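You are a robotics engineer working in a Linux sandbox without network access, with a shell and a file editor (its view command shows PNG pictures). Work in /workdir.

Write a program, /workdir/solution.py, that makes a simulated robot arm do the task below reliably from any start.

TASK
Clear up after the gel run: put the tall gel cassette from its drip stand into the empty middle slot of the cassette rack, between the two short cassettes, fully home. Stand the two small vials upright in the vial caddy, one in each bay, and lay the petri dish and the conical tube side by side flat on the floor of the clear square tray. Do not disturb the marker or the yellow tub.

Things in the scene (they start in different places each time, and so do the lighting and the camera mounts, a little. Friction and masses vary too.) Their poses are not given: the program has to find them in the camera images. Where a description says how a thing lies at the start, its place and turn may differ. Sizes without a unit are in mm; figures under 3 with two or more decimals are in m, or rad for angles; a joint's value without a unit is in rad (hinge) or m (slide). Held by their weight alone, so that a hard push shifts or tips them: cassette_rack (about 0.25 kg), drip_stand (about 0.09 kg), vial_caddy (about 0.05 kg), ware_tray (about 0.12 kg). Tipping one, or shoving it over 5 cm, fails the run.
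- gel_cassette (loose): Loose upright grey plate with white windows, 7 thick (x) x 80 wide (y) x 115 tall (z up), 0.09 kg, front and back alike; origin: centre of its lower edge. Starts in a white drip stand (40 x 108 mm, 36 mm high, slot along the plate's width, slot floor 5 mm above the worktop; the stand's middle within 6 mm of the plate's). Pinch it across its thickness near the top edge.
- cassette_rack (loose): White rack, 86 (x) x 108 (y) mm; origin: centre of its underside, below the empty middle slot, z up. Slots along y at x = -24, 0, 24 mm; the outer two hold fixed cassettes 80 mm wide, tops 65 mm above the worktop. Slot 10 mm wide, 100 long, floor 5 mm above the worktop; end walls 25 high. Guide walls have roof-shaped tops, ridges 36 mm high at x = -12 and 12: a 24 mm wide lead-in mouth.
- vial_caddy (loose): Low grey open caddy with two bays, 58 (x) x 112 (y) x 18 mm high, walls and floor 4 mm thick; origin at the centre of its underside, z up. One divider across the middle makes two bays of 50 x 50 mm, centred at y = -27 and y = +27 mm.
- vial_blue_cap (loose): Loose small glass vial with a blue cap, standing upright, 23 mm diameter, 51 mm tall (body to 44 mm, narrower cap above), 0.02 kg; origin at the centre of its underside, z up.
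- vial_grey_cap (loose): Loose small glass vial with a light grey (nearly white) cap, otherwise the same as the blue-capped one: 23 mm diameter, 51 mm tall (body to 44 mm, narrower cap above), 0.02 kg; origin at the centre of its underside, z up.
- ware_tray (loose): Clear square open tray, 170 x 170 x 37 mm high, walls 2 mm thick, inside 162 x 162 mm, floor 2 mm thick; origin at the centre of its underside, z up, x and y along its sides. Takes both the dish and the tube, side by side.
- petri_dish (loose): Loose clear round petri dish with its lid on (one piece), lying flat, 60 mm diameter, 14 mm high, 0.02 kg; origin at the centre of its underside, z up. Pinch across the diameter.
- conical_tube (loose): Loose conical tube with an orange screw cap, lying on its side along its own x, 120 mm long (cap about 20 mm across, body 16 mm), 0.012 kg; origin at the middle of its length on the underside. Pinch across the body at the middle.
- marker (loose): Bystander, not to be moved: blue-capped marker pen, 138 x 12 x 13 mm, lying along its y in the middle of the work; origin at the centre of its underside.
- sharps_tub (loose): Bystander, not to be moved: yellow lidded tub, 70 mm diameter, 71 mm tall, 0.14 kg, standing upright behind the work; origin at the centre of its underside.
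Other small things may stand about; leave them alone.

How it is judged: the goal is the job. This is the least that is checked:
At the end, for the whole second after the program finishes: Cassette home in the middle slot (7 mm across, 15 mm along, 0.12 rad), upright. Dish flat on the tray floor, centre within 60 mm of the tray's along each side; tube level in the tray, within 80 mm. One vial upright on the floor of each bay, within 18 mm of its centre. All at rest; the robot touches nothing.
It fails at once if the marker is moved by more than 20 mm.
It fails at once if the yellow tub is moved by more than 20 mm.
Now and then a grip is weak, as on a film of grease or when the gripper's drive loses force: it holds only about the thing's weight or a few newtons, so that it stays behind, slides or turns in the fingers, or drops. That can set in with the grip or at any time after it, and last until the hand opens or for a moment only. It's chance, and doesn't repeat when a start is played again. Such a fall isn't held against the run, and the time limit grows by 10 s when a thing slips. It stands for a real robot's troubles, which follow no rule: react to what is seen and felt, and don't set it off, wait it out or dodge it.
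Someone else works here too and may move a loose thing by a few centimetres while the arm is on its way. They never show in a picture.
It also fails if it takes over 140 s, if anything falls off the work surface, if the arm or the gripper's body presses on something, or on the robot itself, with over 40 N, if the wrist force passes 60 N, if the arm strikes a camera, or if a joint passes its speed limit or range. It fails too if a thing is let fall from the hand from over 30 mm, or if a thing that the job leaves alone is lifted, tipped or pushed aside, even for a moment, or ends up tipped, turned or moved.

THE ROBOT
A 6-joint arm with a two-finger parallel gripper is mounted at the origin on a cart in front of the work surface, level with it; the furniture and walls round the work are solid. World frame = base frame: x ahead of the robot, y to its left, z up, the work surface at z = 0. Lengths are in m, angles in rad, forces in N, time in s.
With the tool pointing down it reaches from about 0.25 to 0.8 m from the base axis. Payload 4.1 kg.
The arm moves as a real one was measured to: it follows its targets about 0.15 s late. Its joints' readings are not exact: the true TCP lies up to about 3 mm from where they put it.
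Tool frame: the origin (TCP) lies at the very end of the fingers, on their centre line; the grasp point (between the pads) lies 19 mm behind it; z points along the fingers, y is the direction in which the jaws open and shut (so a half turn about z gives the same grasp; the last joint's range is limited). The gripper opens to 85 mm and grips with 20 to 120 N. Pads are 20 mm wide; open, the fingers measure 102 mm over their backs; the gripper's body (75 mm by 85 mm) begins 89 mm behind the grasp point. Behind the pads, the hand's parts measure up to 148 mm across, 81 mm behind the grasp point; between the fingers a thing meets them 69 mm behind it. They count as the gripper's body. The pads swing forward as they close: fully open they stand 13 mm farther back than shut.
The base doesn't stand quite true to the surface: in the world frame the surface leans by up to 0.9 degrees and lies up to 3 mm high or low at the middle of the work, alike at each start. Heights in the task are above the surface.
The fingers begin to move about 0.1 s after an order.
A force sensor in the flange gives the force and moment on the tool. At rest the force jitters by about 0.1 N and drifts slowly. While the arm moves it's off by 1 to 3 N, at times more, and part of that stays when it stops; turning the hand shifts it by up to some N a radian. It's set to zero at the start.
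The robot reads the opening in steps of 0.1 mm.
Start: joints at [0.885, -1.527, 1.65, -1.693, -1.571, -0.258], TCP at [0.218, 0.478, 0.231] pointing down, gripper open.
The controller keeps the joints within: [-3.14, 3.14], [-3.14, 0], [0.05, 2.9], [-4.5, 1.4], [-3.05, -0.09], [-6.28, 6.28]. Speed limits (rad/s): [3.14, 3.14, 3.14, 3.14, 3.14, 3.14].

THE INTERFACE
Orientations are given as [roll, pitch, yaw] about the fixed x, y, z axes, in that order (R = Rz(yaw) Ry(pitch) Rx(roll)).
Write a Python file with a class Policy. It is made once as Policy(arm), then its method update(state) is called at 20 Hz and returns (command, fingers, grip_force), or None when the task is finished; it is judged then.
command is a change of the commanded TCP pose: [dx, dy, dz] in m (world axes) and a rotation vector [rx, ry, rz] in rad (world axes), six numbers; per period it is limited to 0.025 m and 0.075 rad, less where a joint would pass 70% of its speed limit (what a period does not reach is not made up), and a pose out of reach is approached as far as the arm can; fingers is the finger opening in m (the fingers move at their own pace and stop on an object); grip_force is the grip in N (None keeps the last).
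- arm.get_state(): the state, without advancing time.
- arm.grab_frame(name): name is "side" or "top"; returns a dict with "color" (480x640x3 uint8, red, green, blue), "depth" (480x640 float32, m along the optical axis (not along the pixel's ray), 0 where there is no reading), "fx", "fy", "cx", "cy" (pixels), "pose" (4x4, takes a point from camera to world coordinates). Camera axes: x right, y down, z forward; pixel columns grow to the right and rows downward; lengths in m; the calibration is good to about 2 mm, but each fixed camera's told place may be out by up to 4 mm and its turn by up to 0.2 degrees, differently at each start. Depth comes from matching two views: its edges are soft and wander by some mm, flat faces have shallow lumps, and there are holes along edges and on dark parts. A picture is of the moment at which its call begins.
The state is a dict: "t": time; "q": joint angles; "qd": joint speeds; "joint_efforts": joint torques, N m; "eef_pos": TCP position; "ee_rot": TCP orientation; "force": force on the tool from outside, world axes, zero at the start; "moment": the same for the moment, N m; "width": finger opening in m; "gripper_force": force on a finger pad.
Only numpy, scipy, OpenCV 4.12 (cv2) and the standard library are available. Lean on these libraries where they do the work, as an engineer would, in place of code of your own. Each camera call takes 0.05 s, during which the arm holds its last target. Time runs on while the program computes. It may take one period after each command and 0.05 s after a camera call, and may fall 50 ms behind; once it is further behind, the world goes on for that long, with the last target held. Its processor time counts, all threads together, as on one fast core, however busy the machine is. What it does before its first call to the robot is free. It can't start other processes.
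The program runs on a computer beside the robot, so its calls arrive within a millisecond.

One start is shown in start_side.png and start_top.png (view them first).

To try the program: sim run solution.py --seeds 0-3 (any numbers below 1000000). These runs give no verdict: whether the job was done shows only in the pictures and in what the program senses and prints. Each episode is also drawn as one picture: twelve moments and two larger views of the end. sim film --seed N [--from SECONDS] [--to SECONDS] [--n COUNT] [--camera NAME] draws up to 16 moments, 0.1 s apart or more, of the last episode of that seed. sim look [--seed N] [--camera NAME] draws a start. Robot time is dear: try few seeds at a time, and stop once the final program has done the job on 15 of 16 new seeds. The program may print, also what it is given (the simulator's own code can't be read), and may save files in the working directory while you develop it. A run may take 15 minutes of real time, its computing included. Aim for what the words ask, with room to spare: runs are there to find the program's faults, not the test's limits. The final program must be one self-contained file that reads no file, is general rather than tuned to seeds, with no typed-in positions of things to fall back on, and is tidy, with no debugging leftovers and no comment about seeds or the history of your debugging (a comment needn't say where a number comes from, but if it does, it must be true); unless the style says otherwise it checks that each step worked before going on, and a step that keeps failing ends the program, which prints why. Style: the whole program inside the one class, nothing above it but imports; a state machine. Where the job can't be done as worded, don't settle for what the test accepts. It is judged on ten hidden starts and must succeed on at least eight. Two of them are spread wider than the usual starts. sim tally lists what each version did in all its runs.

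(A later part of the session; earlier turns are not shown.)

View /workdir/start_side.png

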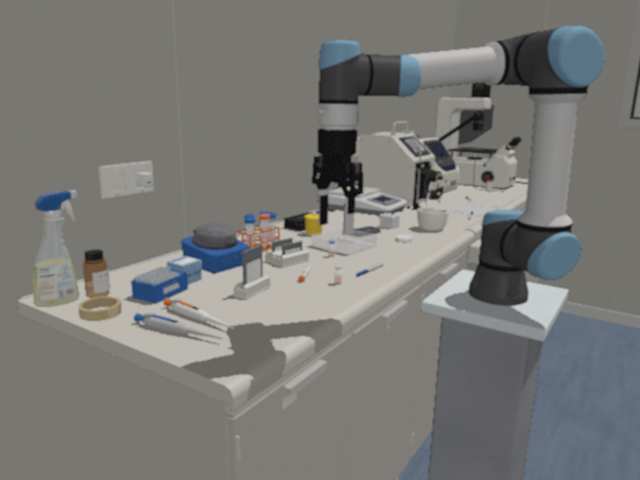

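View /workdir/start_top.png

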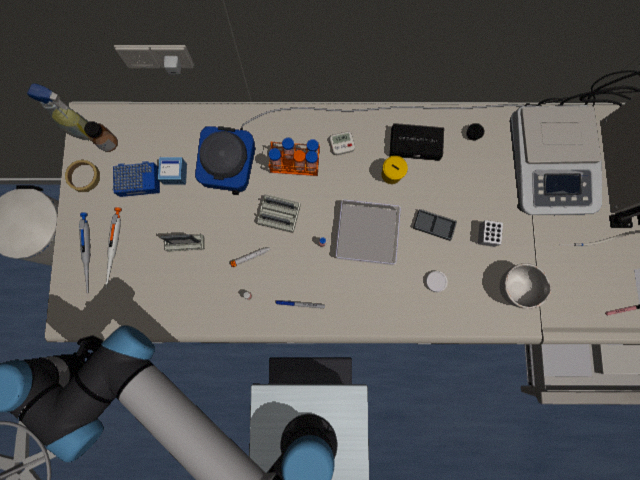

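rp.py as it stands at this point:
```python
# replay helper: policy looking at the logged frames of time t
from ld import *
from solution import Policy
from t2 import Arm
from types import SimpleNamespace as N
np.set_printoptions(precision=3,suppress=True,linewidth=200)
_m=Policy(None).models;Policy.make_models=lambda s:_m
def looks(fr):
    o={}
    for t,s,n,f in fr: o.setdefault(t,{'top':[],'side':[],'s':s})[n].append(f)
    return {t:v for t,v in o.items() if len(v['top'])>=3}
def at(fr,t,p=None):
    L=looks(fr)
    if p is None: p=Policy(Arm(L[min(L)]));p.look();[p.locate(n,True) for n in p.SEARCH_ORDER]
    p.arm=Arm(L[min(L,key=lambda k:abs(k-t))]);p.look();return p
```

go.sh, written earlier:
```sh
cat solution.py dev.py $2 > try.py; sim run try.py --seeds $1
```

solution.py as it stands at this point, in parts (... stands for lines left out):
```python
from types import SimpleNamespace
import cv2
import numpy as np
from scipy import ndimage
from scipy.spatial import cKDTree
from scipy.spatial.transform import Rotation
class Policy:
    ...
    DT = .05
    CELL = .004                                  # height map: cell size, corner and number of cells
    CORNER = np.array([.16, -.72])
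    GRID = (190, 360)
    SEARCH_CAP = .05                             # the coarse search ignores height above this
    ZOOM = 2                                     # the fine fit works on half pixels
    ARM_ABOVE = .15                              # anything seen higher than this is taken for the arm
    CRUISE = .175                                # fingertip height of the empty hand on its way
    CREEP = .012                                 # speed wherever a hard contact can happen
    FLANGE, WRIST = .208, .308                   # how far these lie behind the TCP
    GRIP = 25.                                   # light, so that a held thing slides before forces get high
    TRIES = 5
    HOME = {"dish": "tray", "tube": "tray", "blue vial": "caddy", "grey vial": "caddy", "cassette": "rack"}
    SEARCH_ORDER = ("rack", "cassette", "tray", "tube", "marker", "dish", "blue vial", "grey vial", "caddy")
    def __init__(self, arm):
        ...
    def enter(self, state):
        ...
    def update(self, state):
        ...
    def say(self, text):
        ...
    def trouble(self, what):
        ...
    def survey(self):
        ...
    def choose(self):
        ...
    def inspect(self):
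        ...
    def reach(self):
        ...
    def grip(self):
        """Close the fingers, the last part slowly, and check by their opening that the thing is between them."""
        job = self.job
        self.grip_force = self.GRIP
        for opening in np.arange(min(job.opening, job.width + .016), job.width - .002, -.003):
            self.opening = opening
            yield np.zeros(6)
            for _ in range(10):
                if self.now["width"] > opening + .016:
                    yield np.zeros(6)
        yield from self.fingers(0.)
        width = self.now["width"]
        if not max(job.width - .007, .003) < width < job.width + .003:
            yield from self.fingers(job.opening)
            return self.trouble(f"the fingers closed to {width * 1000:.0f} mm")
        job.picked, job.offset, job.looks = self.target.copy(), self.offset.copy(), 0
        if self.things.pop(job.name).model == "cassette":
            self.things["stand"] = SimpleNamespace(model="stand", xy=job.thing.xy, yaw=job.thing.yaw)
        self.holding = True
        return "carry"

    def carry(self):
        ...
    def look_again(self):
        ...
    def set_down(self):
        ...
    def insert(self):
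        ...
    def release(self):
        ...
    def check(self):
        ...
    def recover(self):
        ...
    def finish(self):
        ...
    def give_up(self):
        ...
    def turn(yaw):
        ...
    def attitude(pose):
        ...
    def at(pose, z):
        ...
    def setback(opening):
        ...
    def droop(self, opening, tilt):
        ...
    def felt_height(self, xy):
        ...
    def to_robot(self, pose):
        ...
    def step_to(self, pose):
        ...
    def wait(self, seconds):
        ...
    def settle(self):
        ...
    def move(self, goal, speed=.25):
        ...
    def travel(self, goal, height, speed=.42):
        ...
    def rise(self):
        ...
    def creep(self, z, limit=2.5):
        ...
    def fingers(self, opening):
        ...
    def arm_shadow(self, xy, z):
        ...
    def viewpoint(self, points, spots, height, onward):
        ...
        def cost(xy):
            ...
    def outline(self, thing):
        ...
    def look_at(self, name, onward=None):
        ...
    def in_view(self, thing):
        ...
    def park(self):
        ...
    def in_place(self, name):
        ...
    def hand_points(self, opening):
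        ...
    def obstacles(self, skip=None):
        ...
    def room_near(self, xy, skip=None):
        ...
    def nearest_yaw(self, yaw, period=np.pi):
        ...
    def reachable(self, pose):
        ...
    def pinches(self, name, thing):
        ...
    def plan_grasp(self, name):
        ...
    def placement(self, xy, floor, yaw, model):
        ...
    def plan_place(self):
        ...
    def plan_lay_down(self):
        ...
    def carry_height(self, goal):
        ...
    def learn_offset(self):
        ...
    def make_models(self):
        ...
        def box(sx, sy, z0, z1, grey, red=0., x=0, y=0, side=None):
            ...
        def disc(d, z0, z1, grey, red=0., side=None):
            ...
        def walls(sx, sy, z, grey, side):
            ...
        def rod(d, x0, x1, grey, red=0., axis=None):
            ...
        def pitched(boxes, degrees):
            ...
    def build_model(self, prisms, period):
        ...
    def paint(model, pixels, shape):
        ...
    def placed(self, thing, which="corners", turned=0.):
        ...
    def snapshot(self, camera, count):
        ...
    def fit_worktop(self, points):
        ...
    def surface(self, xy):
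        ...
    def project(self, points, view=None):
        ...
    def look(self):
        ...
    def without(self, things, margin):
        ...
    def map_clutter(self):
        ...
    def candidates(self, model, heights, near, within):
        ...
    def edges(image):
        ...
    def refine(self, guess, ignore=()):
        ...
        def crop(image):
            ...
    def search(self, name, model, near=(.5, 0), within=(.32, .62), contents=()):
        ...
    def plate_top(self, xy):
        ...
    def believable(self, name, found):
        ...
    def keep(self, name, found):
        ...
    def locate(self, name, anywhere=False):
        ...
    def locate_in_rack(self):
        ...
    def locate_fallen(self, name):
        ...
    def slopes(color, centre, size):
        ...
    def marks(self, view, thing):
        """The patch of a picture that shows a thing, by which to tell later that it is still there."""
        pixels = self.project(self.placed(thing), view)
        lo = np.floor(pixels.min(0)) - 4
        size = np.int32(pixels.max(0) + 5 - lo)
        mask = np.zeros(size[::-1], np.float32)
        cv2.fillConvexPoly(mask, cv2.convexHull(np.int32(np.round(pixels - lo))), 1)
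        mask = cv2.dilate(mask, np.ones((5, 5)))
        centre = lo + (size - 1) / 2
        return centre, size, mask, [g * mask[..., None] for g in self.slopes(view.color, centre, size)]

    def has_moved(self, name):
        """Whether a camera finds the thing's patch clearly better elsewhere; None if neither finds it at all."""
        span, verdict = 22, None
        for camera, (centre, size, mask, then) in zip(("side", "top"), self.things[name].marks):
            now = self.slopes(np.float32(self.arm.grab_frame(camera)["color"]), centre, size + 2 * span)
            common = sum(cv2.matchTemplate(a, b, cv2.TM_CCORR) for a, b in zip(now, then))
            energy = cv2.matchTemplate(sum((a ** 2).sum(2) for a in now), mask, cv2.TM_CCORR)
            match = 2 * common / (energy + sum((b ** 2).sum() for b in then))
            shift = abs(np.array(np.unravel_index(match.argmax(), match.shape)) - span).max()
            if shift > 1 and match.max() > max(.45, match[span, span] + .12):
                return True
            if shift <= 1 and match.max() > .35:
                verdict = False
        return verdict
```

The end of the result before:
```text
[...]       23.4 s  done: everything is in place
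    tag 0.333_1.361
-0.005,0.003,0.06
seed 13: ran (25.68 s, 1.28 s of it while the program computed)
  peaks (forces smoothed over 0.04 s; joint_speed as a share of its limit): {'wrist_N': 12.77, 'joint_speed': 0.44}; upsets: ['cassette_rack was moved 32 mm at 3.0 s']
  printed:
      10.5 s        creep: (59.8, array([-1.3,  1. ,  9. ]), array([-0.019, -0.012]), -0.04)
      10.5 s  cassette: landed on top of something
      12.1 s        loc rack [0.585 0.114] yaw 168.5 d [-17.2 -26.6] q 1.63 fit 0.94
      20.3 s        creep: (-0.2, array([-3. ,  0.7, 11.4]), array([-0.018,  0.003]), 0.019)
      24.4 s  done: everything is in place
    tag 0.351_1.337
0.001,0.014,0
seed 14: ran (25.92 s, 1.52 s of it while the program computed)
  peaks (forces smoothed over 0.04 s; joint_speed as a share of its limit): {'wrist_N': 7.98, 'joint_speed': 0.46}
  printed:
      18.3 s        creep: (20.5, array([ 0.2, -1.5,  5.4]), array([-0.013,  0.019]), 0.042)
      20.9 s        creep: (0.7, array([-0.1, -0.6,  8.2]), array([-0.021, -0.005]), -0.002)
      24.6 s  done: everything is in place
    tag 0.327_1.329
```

```bash
cd /workdir; python3 - <<'E'
from rp import *
log,fr=load('0.351_1.337')
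T=[]
for t,s,n,f in fr:
    if t<12.5 and (n=='side' or s=='carry'): T.append(lab(crop(f,(.595,.128,.03),40,3),'%.1f %s'%(t,s)))
sheet(T,7)
E
sim tally | tail -30
```

View /workdir/a.png

```text
versions 1-2: 40 runs
version 3, exp.py: 1 runs, on seeds 0; peak wrist force 60 N, highest fall 0 mm, largest shift of a thing to be left alone 0 mm
version 4, exp.py: 1 runs, on seeds 0; peak wrist force 20 N, highest fall 0 mm, largest shift of a thing to be left alone 0 mm
version 5, try.py: 1 runs, on seeds 0; peak wrist force 27 N, highest fall 0 mm, largest shift of a thing to be left alone 0 mm
version 6, try.py: 1 runs, on seeds 0; peak wrist force 28 N, highest fall 102 mm, largest shift of a thing to be left alone 2 mm
version 7, try.py: 1 runs, on seeds 0; peak wrist force 10 N, highest fall 0 mm, largest shift of a thing to be left alone 0 mm
version 8, try.py: 4 runs, on seeds 1-4; peak wrist force 27 N, highest fall 0 mm, largest shift of a thing to be left alone 6 mm
version 9, try.py: 2 runs, on seeds 5-6; peak wrist force 25 N, highest fall 2 mm, largest shift of a thing to be left alone 0 mm
version 10, try.py: 1 runs, on seeds 7; peak wrist force 36 N, highest fall 0 mm, largest shift of a thing to be left alone 1 mm
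version 11, try.py: 2 runs, on seeds 7-8; peak wrist force 28 N, highest fall 0 mm, largest shift of a thing to be left alone 2 mm
version 12, try.py: 1 runs, on seeds 12; peak wrist force 8 N, highest fall 0 mm, largest shift of a thing to be left alone 0 mm
version 13, try.py: 1 runs, on seeds 13; peak wrist force 13 N, highest fall 0 mm, largest shift of a thing to be left alone 1 mm
version 14, try.py: 1 runs, on seeds 14; peak wrist force 8 N, highest fall 0 mm, largest shift of a thing to be left alone 0 mm
The program as it stands hasn't run.
```

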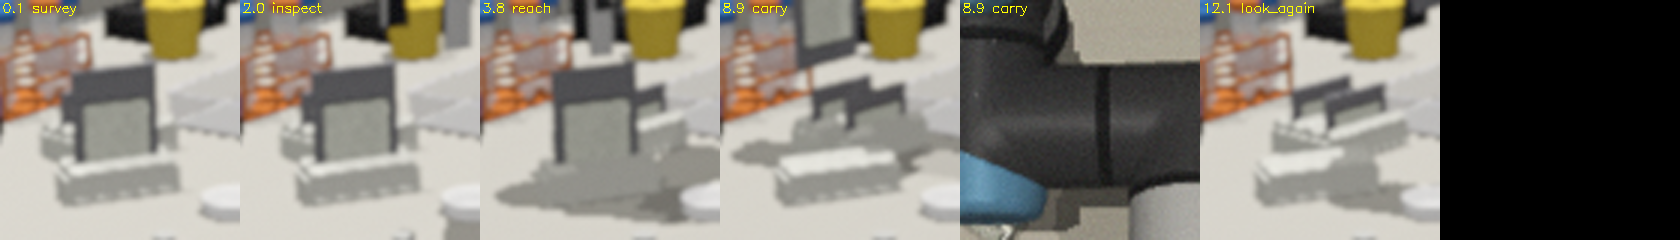

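```bash
cd /workdir; cat > df.py <<'E'
import sys
from rp import *
T=[]
for tag in sys.argv[1:]:
    log,fr=load(tag);L=looks(fr);a,b=[np.mean([f['color'] for f in L[k]['top']],0)[110:350,90:550] for k in (min(L),max(L))]
    im=np.dstack([b.mean(2),b.mean(2),a.mean(2)]);T.append(lab(cv2.resize(im.astype('u1'),None,fx=2,fy=2,interpolation=cv2.INTER_CUBIC),tag))
sheet(T,2)
E
python3 df.py 0.352_1.332 0.336_1.359 0.352_1.354 0.353_1.329
```

View /workdir/a.png

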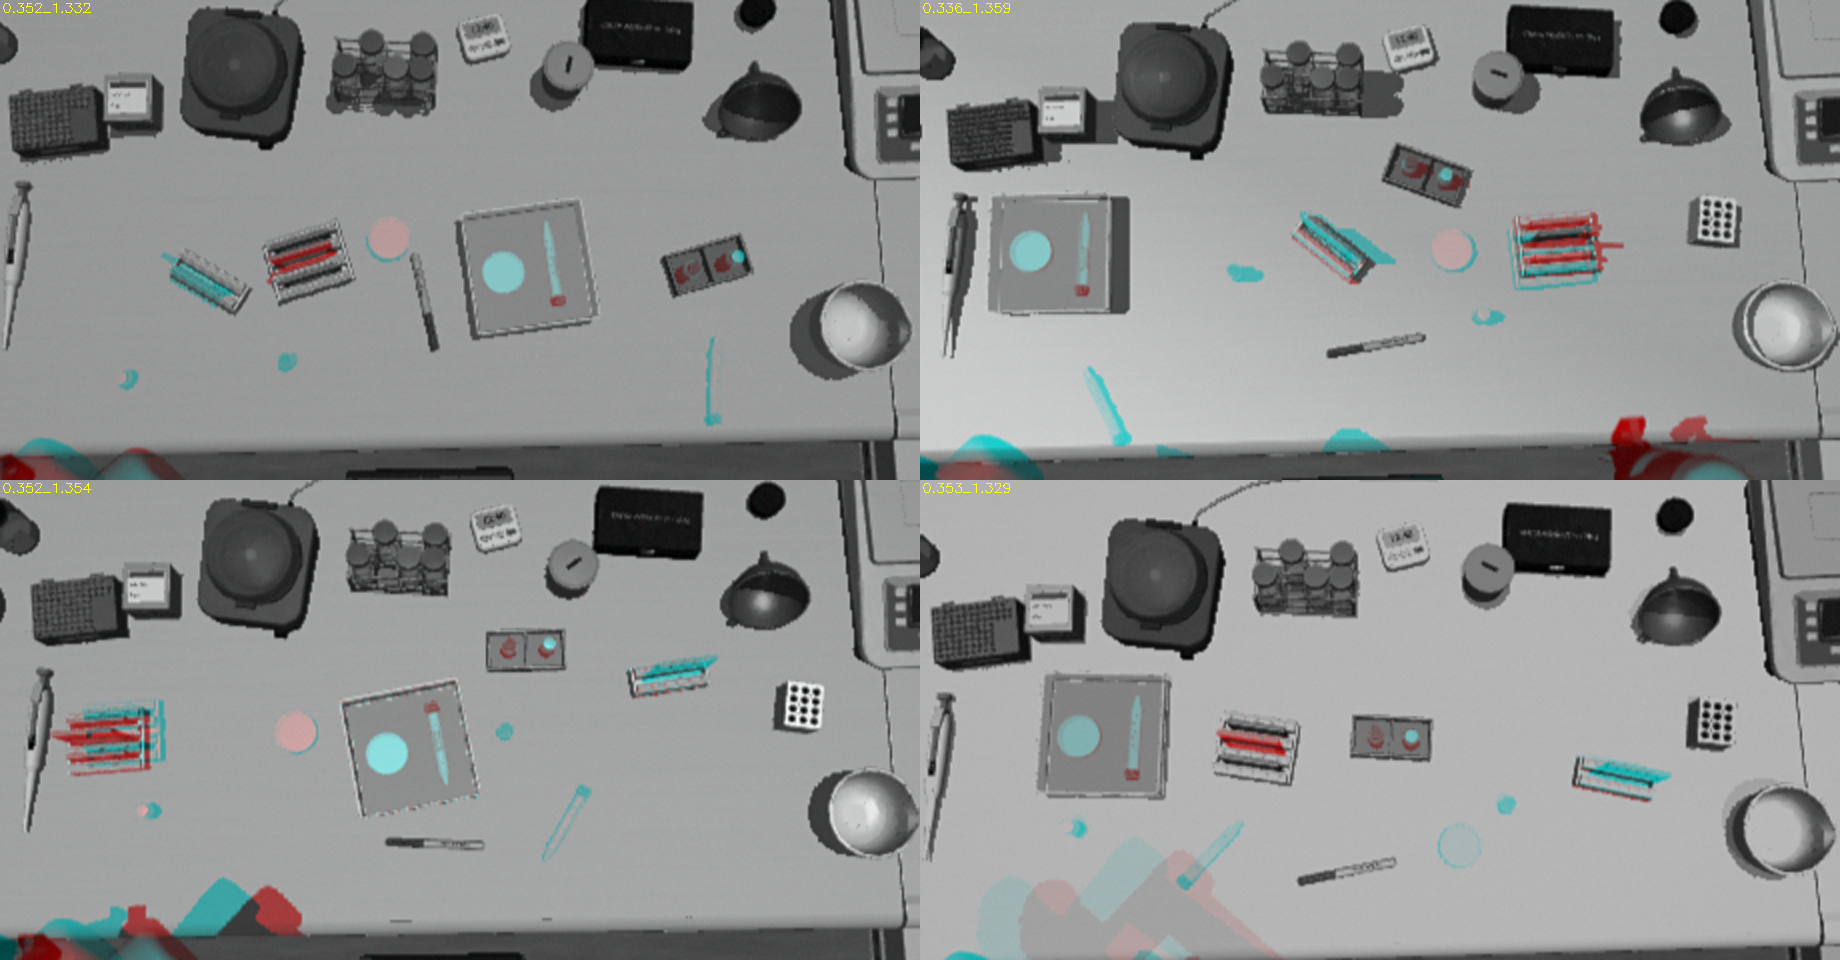

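```bash
cd /workdir; python3 - <<'E'
from rp import *
log,fr=load('0.336_1.359')
np.set_printoptions(precision=1)
show(log,65.9,67.6,2)
T=[];p=None
for t in (0,62.3,82.8):
    p=at(fr,t,p)
    f=p.refine(N(model='cassette' if t<70 else 'stand',xy=p.things['cassette'].xy,yaw=p.things['cassette'].yaw));print(f.xy*1e3,np.degrees(f.yaw),f.quality,f.terms*100)
    c=np.round(p.project(np.r_[p.things['cassette'].xy,.05])).astype(int);R=30;z=9
    im=cv2.resize(cv2.getRectSubPix(p.view.color.astype('u1'),(2*R,2*R),tuple(c-.5)),None,fx=z,fy=z,interpolation=cv2.INTER_CUBIC)[...,::-1].copy()
    m=p.models[f.model];P=p.placed(f);px=p.project(P)
    for a,b in zip(np.r_[0,m.ends],m.ends):
        if abs(P[a,2]-.12)<1e-4 or abs(P[a,2]-.032)<1e-4: cv2.polylines(im,[np.int32(((px[a:b]-c+R+.5)*z-.5)*16)],True,(0,255,0),1,cv2.LINE_AA,4)
    T.append(im)
sheet(T,3)
E
```

View /workdir/a.png

```text
65.98 grip     [552.8  33.9  85.7] [552.7  33.9  86.1] F [ 0.   0.1 -0.2] M [-1.1  0.9  0.1] w 50.0 gf 0.0
66.08 grip     [552.8  33.9  85.7] [552.7  33.9  85.8] F [-0.1 -0.4 -0.2] M [-0.9  0.8  0.4] w 50.0 gf 0.0
66.18 grip     [552.8  33.9  85.7] [552.8  33.9  85.7] F [ 0.1 -0.6  0.1] M [-0.9  0.6 -0.9] w 36.5 gf 0.0
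66.28 grip     [552.8  33.9  85.7] [552.8  33.9  85.7] F [ 0.1 -0.2  0.1] M [-0.7 -0.6 -0.5] w 23.4 gf 0.0
66.38 grip     [552.8  33.9  85.7] [552.8  33.9  85.7] F [-0.1 -0.2  0.2] M [-0.5 -0.6  0.2] w 20.2 gf 0.0
66.48 grip     [552.8  33.9  85.7] [552.8  33.9  85.7] F [-0.1 -0.3  0.1] M [-0.2  0.  -0.7] w 14.1 gf 0.0
66.58 grip     [552.8  33.9  85.7] [552.8  33.9  85.7] F [-0.2  0.  -0.1] M [-4.4 -0.1  0.9] w 8.1 gf 0.6
66.68 grip     [552.8  33.9  85.7] [552.7  33.9  85.7] F [-0.6  0.1  0.5] M [10.  16.6 -0.4] w 5.8 gf 27.2
66.78 carry    [552.8  33.9  87.4] [552.7  33.9  85.7] F [-0.2  0.2  0.6] M [ 9.2 15.2 -0.1] w 5.8 gf 27.2
66.88 carry    [552.8  33.9 100.7] [552.6  33.9  85.9] F [-0.1 -0.2 -1.8] M [ 1.4  1.2 -1. ] w 5.8 gf 27.1
66.98 carry    [552.8  33.9 122.9] [552.5  33.9  90.8] F [-0.9 -0.4 -2.7] M [ 0.3  0.4 -0.8] w 5.8 gf 27.1
67.08 carry    [552.8  33.9 147.2] [552.6  33.9 104.6] F [-0.2 -0.3 -3. ] M [ 0.1  0.9 -0.5] w 5.8 gf 27.1
67.18 carry    [552.8  33.9 165.7] [552.9  33.8 125.4] F [-0.6 -0.2 -1. ] M [ 0.5  0.8 -1. ] w 5.8 gf 27.0
67.28 carry    [552.8  33.9 172.6] [553.2  33.8 147.2] F [ 0.5 -0.  -0.9] M [0.1 1.1 0.3] w 5.8 gf 27.0
67.38 carry    [552.6  31.2 172.6] [553.3  33.8 163.2] F [-0.3  0.3 -0.2] M [ 2.2  1.4 -1.6] w 5.8 gf 27.0
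67.48 carry    [551.9  23.2 172.6] [553.   33.1 170. ] F [-1.   0.4 -1. ] M [ 7.7  0.1 -0.7] w 5.8 gf 27.0
67.58 carry    [550.9  10.3 172.6] [552.5  29.3 171.9] F [-0.2  0.8 -1.1] M [10.   0.4 -0.5] w 5.8 gf 27.0
[557.9  32.2] 139.91251504458214 1.5642436 [86.9 60.8  0.  63.7]
[557.3  32.3] 139.86286946335116 1.5849742 [91.2 60.3  0.  62.6]
[550.1  30.4] 141.48610968069966 0.8465555 [83.1  0.   0.   0. ]
```

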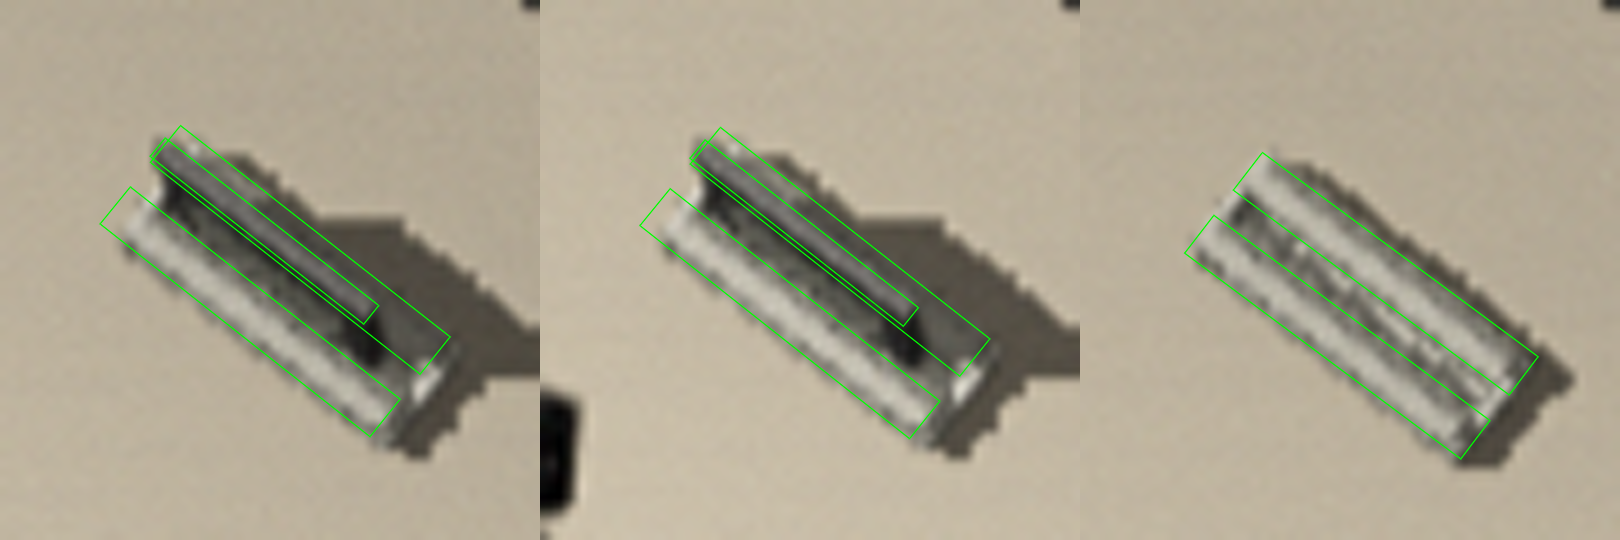

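```bash
cd /workdir; python3 - <<'E'
s=open('solution.py').read()
def R(a,b):
    global s
    assert s.count(a)==1,(s.count(a),a)
    s=s.replace(a,b)
R('''        """The patch of a picture that shows a thing, by which to tell later that it is still there."""
        pixels = self.project(self.placed(thing), view)
''','''        """The patch of a picture that shows a thing, to tell later that it is still there; None if mostly hidden."""
        corners = self.placed(thing)
        pixels = self.project(corners, view)
''')
R('''        centre = lo + (size - 1) / 2
        return centre''','''        centre, whole = lo + (size - 1) / 2, mask.sum()
        depth = cv2.getRectSubPix(np.where(view.valid, view.depth, np.float32(9)), tuple(map(int, size)), tuple(centre))
        in_front = depth < ((corners - view.pose[:3, 3]) @ view.pose[:3, 2]).min() - .03
        mask *= cv2.dilate(np.uint8(in_front), np.ones((7, 7))) == 0
        if mask.sum() < .4 * whole:
            return None
        return centre''')
R('''        for camera, (centre, size, mask, then) in zip(("side", "top"), self.things[name].marks):
''','''        for camera, marks in zip(("side", "top"), self.things[name].marks):
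            if marks is None:
                continue
            centre, size, mask, then = marks
''')
R('''            return self.trouble(f"the fingers closed to {width * 1000:.0f} mm")
''','''            return self.trouble(f"the fingers closed to {width * 1000:.0f} mm")
        if self.now["gripper_force"] < .4 * self.GRIP:
            yield from self.fingers(job.opening)
            return self.trouble("the grip feels weak")
''')
open('solution.py','w').write(s)
E
python3 - <<'E'
from rp import *
for tag in ('0.351_1.337','0.326_1.349','0.352_1.332'):
    p=at(load(tag)[1],0);print({n:[m is not None and int(m[2].sum()) for m in t.marks] for n,t in p.things.items()})
E
cat > x5.py <<'E'
_B2=Policy
class Policy(_B2):
    HOME=HOMES
    def carry(self):
        job=self.job
        self.dn=getattr(self,'dn',[])
        if job.name in self.dn: return (yield from super().carry())
        self.dn.append(job.name)
        pl=self.plan_place();pose=pl.pose.copy();home=self.things[self.HOME[job.name]]
        if job.name=='dish': d=pl.thing.xy-home.xy;pose[:2]=home.xy+d/np.linalg.norm(d)*.066;pose[2]+=.042
        elif job.name=='tube': pose[:2]+=.04*self.turn(pose[3])[:,0]*SGN;pose[2]+=.042
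        else: pose[4]=.9*np.sign(np.cos(pose[3]));pose[2]+=.015
        pose=self.to_robot(pose)
        yield from self.travel(pose,self.carry_height(pose[:2])+.02); yield from self.move(pose); yield from self.settle()
        c=yield from self.creep(pose[2]-.035)
        self.holding=False
        yield from self.fingers(job.width+.02)
        yield from self.wait(.5)
        return "recover"
E
(echo 'SGN=1;HOMES={"dish":"tray","tube":"tray","blue vial":"caddy"}'; cat x5.py) > x3.py; bash go.sh 15-16 x3.py | cut -c1-220
```

```text
{'rack': [False, 1748], 'cassette': [2193, 1027], 'tray': [2114, 4569], 'tube': [210, 601], 'marker': [338, 577], 'dish': [414, 624], 'blue vial': [167, 207], 'grey vial': [439, 242], 'caddy': [310, 1339]}
{'rack': [1041, 1728], 'cassette': [682, 1061], 'tray': [1906, 4480], 'tube': [591, 676], 'marker': [281, 567], 'dish': [198, 623], 'blue vial': [280, 218], 'grey vial': [166, 225], 'caddy': [950, 1318]}
{'rack': [855, 1774], 'cassette': [2243, 1076], 'tray': [1732, 4667], 'tube': [336, 662], 'marker': [420, 592], 'dish': [False, 596], 'blue vial': [296, 194], 'grey vial': [418, 240], 'caddy': [225, 1306]}
seed 15: stopped at 114.07 s: the program stopped with an error, or used up its computing time (114.07 s, 6.12 s of it while the program computed)
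  peaks (forces smoothed over 0.04 s; joint_speed as a share of its limit): {'wrist_N': 27.06, 'joint_speed': 0.46}
  printed:
    Traceback (most recent call last):
      File "/workdir/try.py", line 1111, in update
        try: r = super().update(st)
                 ~~~~~~~~~~~~~~^^^^
      File "/workdir/try.py", line 70, in update
        return next(self.steps), self.opening, self.grip_force
               ~~~~^^^^^^^^^^^^
      File "/workdir/try.py", line 1131, in carry
        pl=self.plan_place();pose=pl.pose.copy();home=self.things[self.HOME[job.name]]
      File "/workdir/try.py", line 619, in plan_place
        for name in ("blue vial", "grey vial") if self.in_place(name)]
                                                  ~~~~~~~~~~~~~^^^^^^
      File "/workdir/try.py", line 491, in in_place
        thing, home = self.things.get(name), self.things.get(self.HOME[name])
                                                             ~~~~~~~~~^^^^^^
    KeyError: 'grey vial'
      13.9 s        creep: (20.5, array([-1.6, -0.1,  4.6]), array([-0.023,  0.015]), 0.031)
      18.1 s        fallen dish ('dish at 33', array([ 0.641, -0.28 ]), 83, np.float32(1.4645991), np.float32(0.8748832), array([0.979, 0.8  , 0.   , 0.59 ], dtype=float32))
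      31.1 s        creep: (12.9, array([-1. ,  1.4,  4.9]), array([-0.03 , -0.026]), -0.065)
      31.1 s  dish: touched down too early
      38.8 s        creep: (12.9, array([-1.6,  1.6,  4.7]), array([-0.03 , -0.034]), -0.045)
      43.1 s        loc dish [ 0.625 -0.363] yaw 0.0 d [-0.8  9. ] q 1.63 fit 0.79
      43.1 s  dish: in place
      43.1 s        offset [0. 0.] touches [-3.857] placed-err [-0.786  8.966]
      53.9 s        creep: (20.0, array([-1.3, -0.1,  3.7]), array([0.018, 0.023]), -0.002)
      58.1 s        fallen tube ('tube at -18', array([0.583, 0.559]), 4, np.float32(1.3401389), np.float32(0.6641315), array([ 0.585, -0.205,  0.335,  0.508], dtype=float32))
      69.4 s  tube: the fingers closed to 23 mm
      80.9 s  tube: the fingers closed to 23 mm
      92.5 s  tube: the fingers closed to 23 mm
     103.9 s  tube: the fingers closed to 23 mm
    tag 0.329_1.328
seed 16: stopped at 81.93 s: the program stopped with an error, or used up its computing time (81.93 s, 3.98 s of it while the program computed)
  peaks (forces smoothed over 0.04 s; joint_speed as a share of its limit): {'wrist_N': 22.23, 'joint_speed': 0.58}; upsets: ['cassette_rack was moved 20 mm at 40.8 s']
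  printed:
    Traceback (most recent call last):
      File "/workdir/try.py", line 1111, in update
        try: r = super().update(st)
                 ~~~~~~~~~~~~~~^^^^
      File "/workdir/try.py", line 70, in update
        return next(self.steps), self.opening, self.grip_force
               ~~~~^^^^^^^^^^^^
      File "/workdir/try.py", line 1131, in carry
        pl=self.plan_place();pose=pl.pose.copy();home=self.things[self.HOME[job.name]]
      File "/workdir/try.py", line 619, in plan_place
        for name in ("blue vial", "grey vial") if self.in_place(name)]
                                                  ~~~~~~~~~~~~~^^^^^^
      File "/workdir/try.py", line 491, in in_place
        thing, home = self.things.get(name), self.things.get(self.HOME[name])
                                                             ~~~~~~~~~^^^^^^
    KeyError: 'grey vial'
      11.9 s        creep: (20.9, array([-0.5, -0.7,  3.7]), array([-0.042,  0.014]), 0.042)
      16.1 s        fallen dish ('dish at 33', array([ 0.576, -0.068]), 95, np.float32(1.7533281), np.float32(0.9375216), array([0.884, 0.977, 0.   , 0.816], dtype=float32))
      28.7 s        creep: (12.2, array([-0.5,  0.5,  2.6]), array([-0.022, -0.036]), -0.049)
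      28.7 s  dish: touched down too early
      36.3 s        creep: (12.1, array([0.3, 0.2, 2. ]), array([-0.039, -0.045]), -0.109)
      41.2 s  dish: in place
      41.2 s        offset [0. 0.] touches [2.269] placed-err [-2.263  5.916]
      42.4 s  tube: is not seen where it was
      44.9 s        loc rack [0.549 0.43 ] yaw 171.4 d [19.7 -3.5] q 1.68 fit 0.89
      56.0 s        creep: (19.9, array([0.2, 0.4, 3.7]), array([-0.033,  0.01 ]), -0.014)
      59.9 s        fallen tube ('tube at 18', array([ 0.553, -0.087]), 185, np.float32(1.6953909), np.float32(0.82285875), array([0.749, 1.229, 0.624, 0.561], dtype=float32))
      72.1 s     !! grip (14.3, 25) -> (14.3, 33) in set_down
      72.1 s     !! grip (14.3, 33) -> (14.3, 26) in set_down
      72.2 s        creep: (7.0, array([-2.1,  0.6,  8.1]), array([-0.02 ,  0.002]), -0.034)
      75.7 s  tube: in place
      75.7 s        offset [0. 0.] touches [2.269 4.31 ] placed-err [-2.49  -4.034]
    tag 0.326_1.360
seed 15 drawn, picture: /workdir/pics/film_59_15.png
seed 16 drawn, picture: /workdir/pics/film_59_16.png
2 run
```

```bash
cd /workdir; python3 - <<'E'
from rp import *
T=[]
log,fr=load('0.329_1.328');p=at(fr,0);p=at(fr,58.1,p);[p.locate(n,True) for n in ('dish','tray')];p.things.pop('tube')
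T.append(cv2.resize(p.view.color[110:350,90:550,::-1].astype('u1'),None,fx=2,fy=2,interpolation=cv2.INTER_CUBIC))
for m in ('tube','tube at 18','tube at -18'):
    for c in p.candidates(m,p.without([t for n,t in p.things.items() if n!='tray'],3),(.5,0),(.32,.62))[:4]:
        f=p.refine(c);print(m,f.xy,'%.2f q%.2f fit %.2f'%(f.yaw,f.quality,f.fit),f.terms)
log,fr=load('0.326_1.360');p=at(fr,0);p=at(fr,42.4,p);print(p.things['tube'].xy,min(log,key=lambda r:abs(r[0]-42.4))[3]);f=p.refine(p.things['tube']);print(f)
im=p.view.color.copy();im[p.view.hidden]*=.7
T.append(cv2.resize(im[110:350,90:550,::-1].astype('u1'),None,fx=2,fy=2,interpolation=cv2.INTER_CUBIC))
sheet(T,2)
E
```

View /workdir/a.png

```text
tube [ 0.656 -0.305] 2.90 q1.02 fit 0.32 [0.541 0.692 0.368 0.517]
tube [ 0.561 -0.296] 4.53 q0.79 fit 0.54 [ 0.62  -0.305  0.003  0.246]
tube [ 0.622 -0.253] 6.05 q0.85 fit 0.54 [ 0.606 -0.423  0.006  0.308]
tube [ 0.644 -0.257] 2.96 q0.69 fit 0.39 [ 0.552 -0.311  0.007  0.295]
tube at 18 [0.529 0.562] -0.16 q1.04 fit 0.62 [ 0.516 -0.141  0.137  0.349]
tube at 18 [ 0.646 -0.299] 2.87 q1.07 fit 0.39 [0.24  0.731 0.376 0.496]
tube at 18 [ 0.79  -0.069] 5.48 q0.29 fit 0.08 [0.163 0.195 0.234 0.092]
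tube at 18 [ 0.713 -0.377] 4.28 q0.58 fit 0.41 [0.378 0.095 0.    0.171]
tube at -18 [0.583 0.559] 0.06 q1.34 fit 0.66 [ 0.585 -0.205  0.335  0.508]
tube at -18 [0.55 0.56] 0.05 q0.99 fit 0.49 [ 0.469 -0.154 -0.058  0.534]
tube at -18 [ 0.654 -0.302] 2.95 q0.87 fit 0.21 [0.195 0.642 0.379 0.464]
tube at -18 [ 0.715 -0.378] 1.14 q0.49 fit 0.28 [ 0.353 -0.019 -0.004  0.215]
[0.388 0.392] [0.537 0.3   0.169]
namespace(model='tube', yaw=np.float64(1.878414597991465), xy=array([0.388, 0.392]), terms=array([0.629, 0.162, 0.485, 0.667], dtype=float32), fit=np.float32(-0.002671957), quality=np.float32(0.9067809))
```

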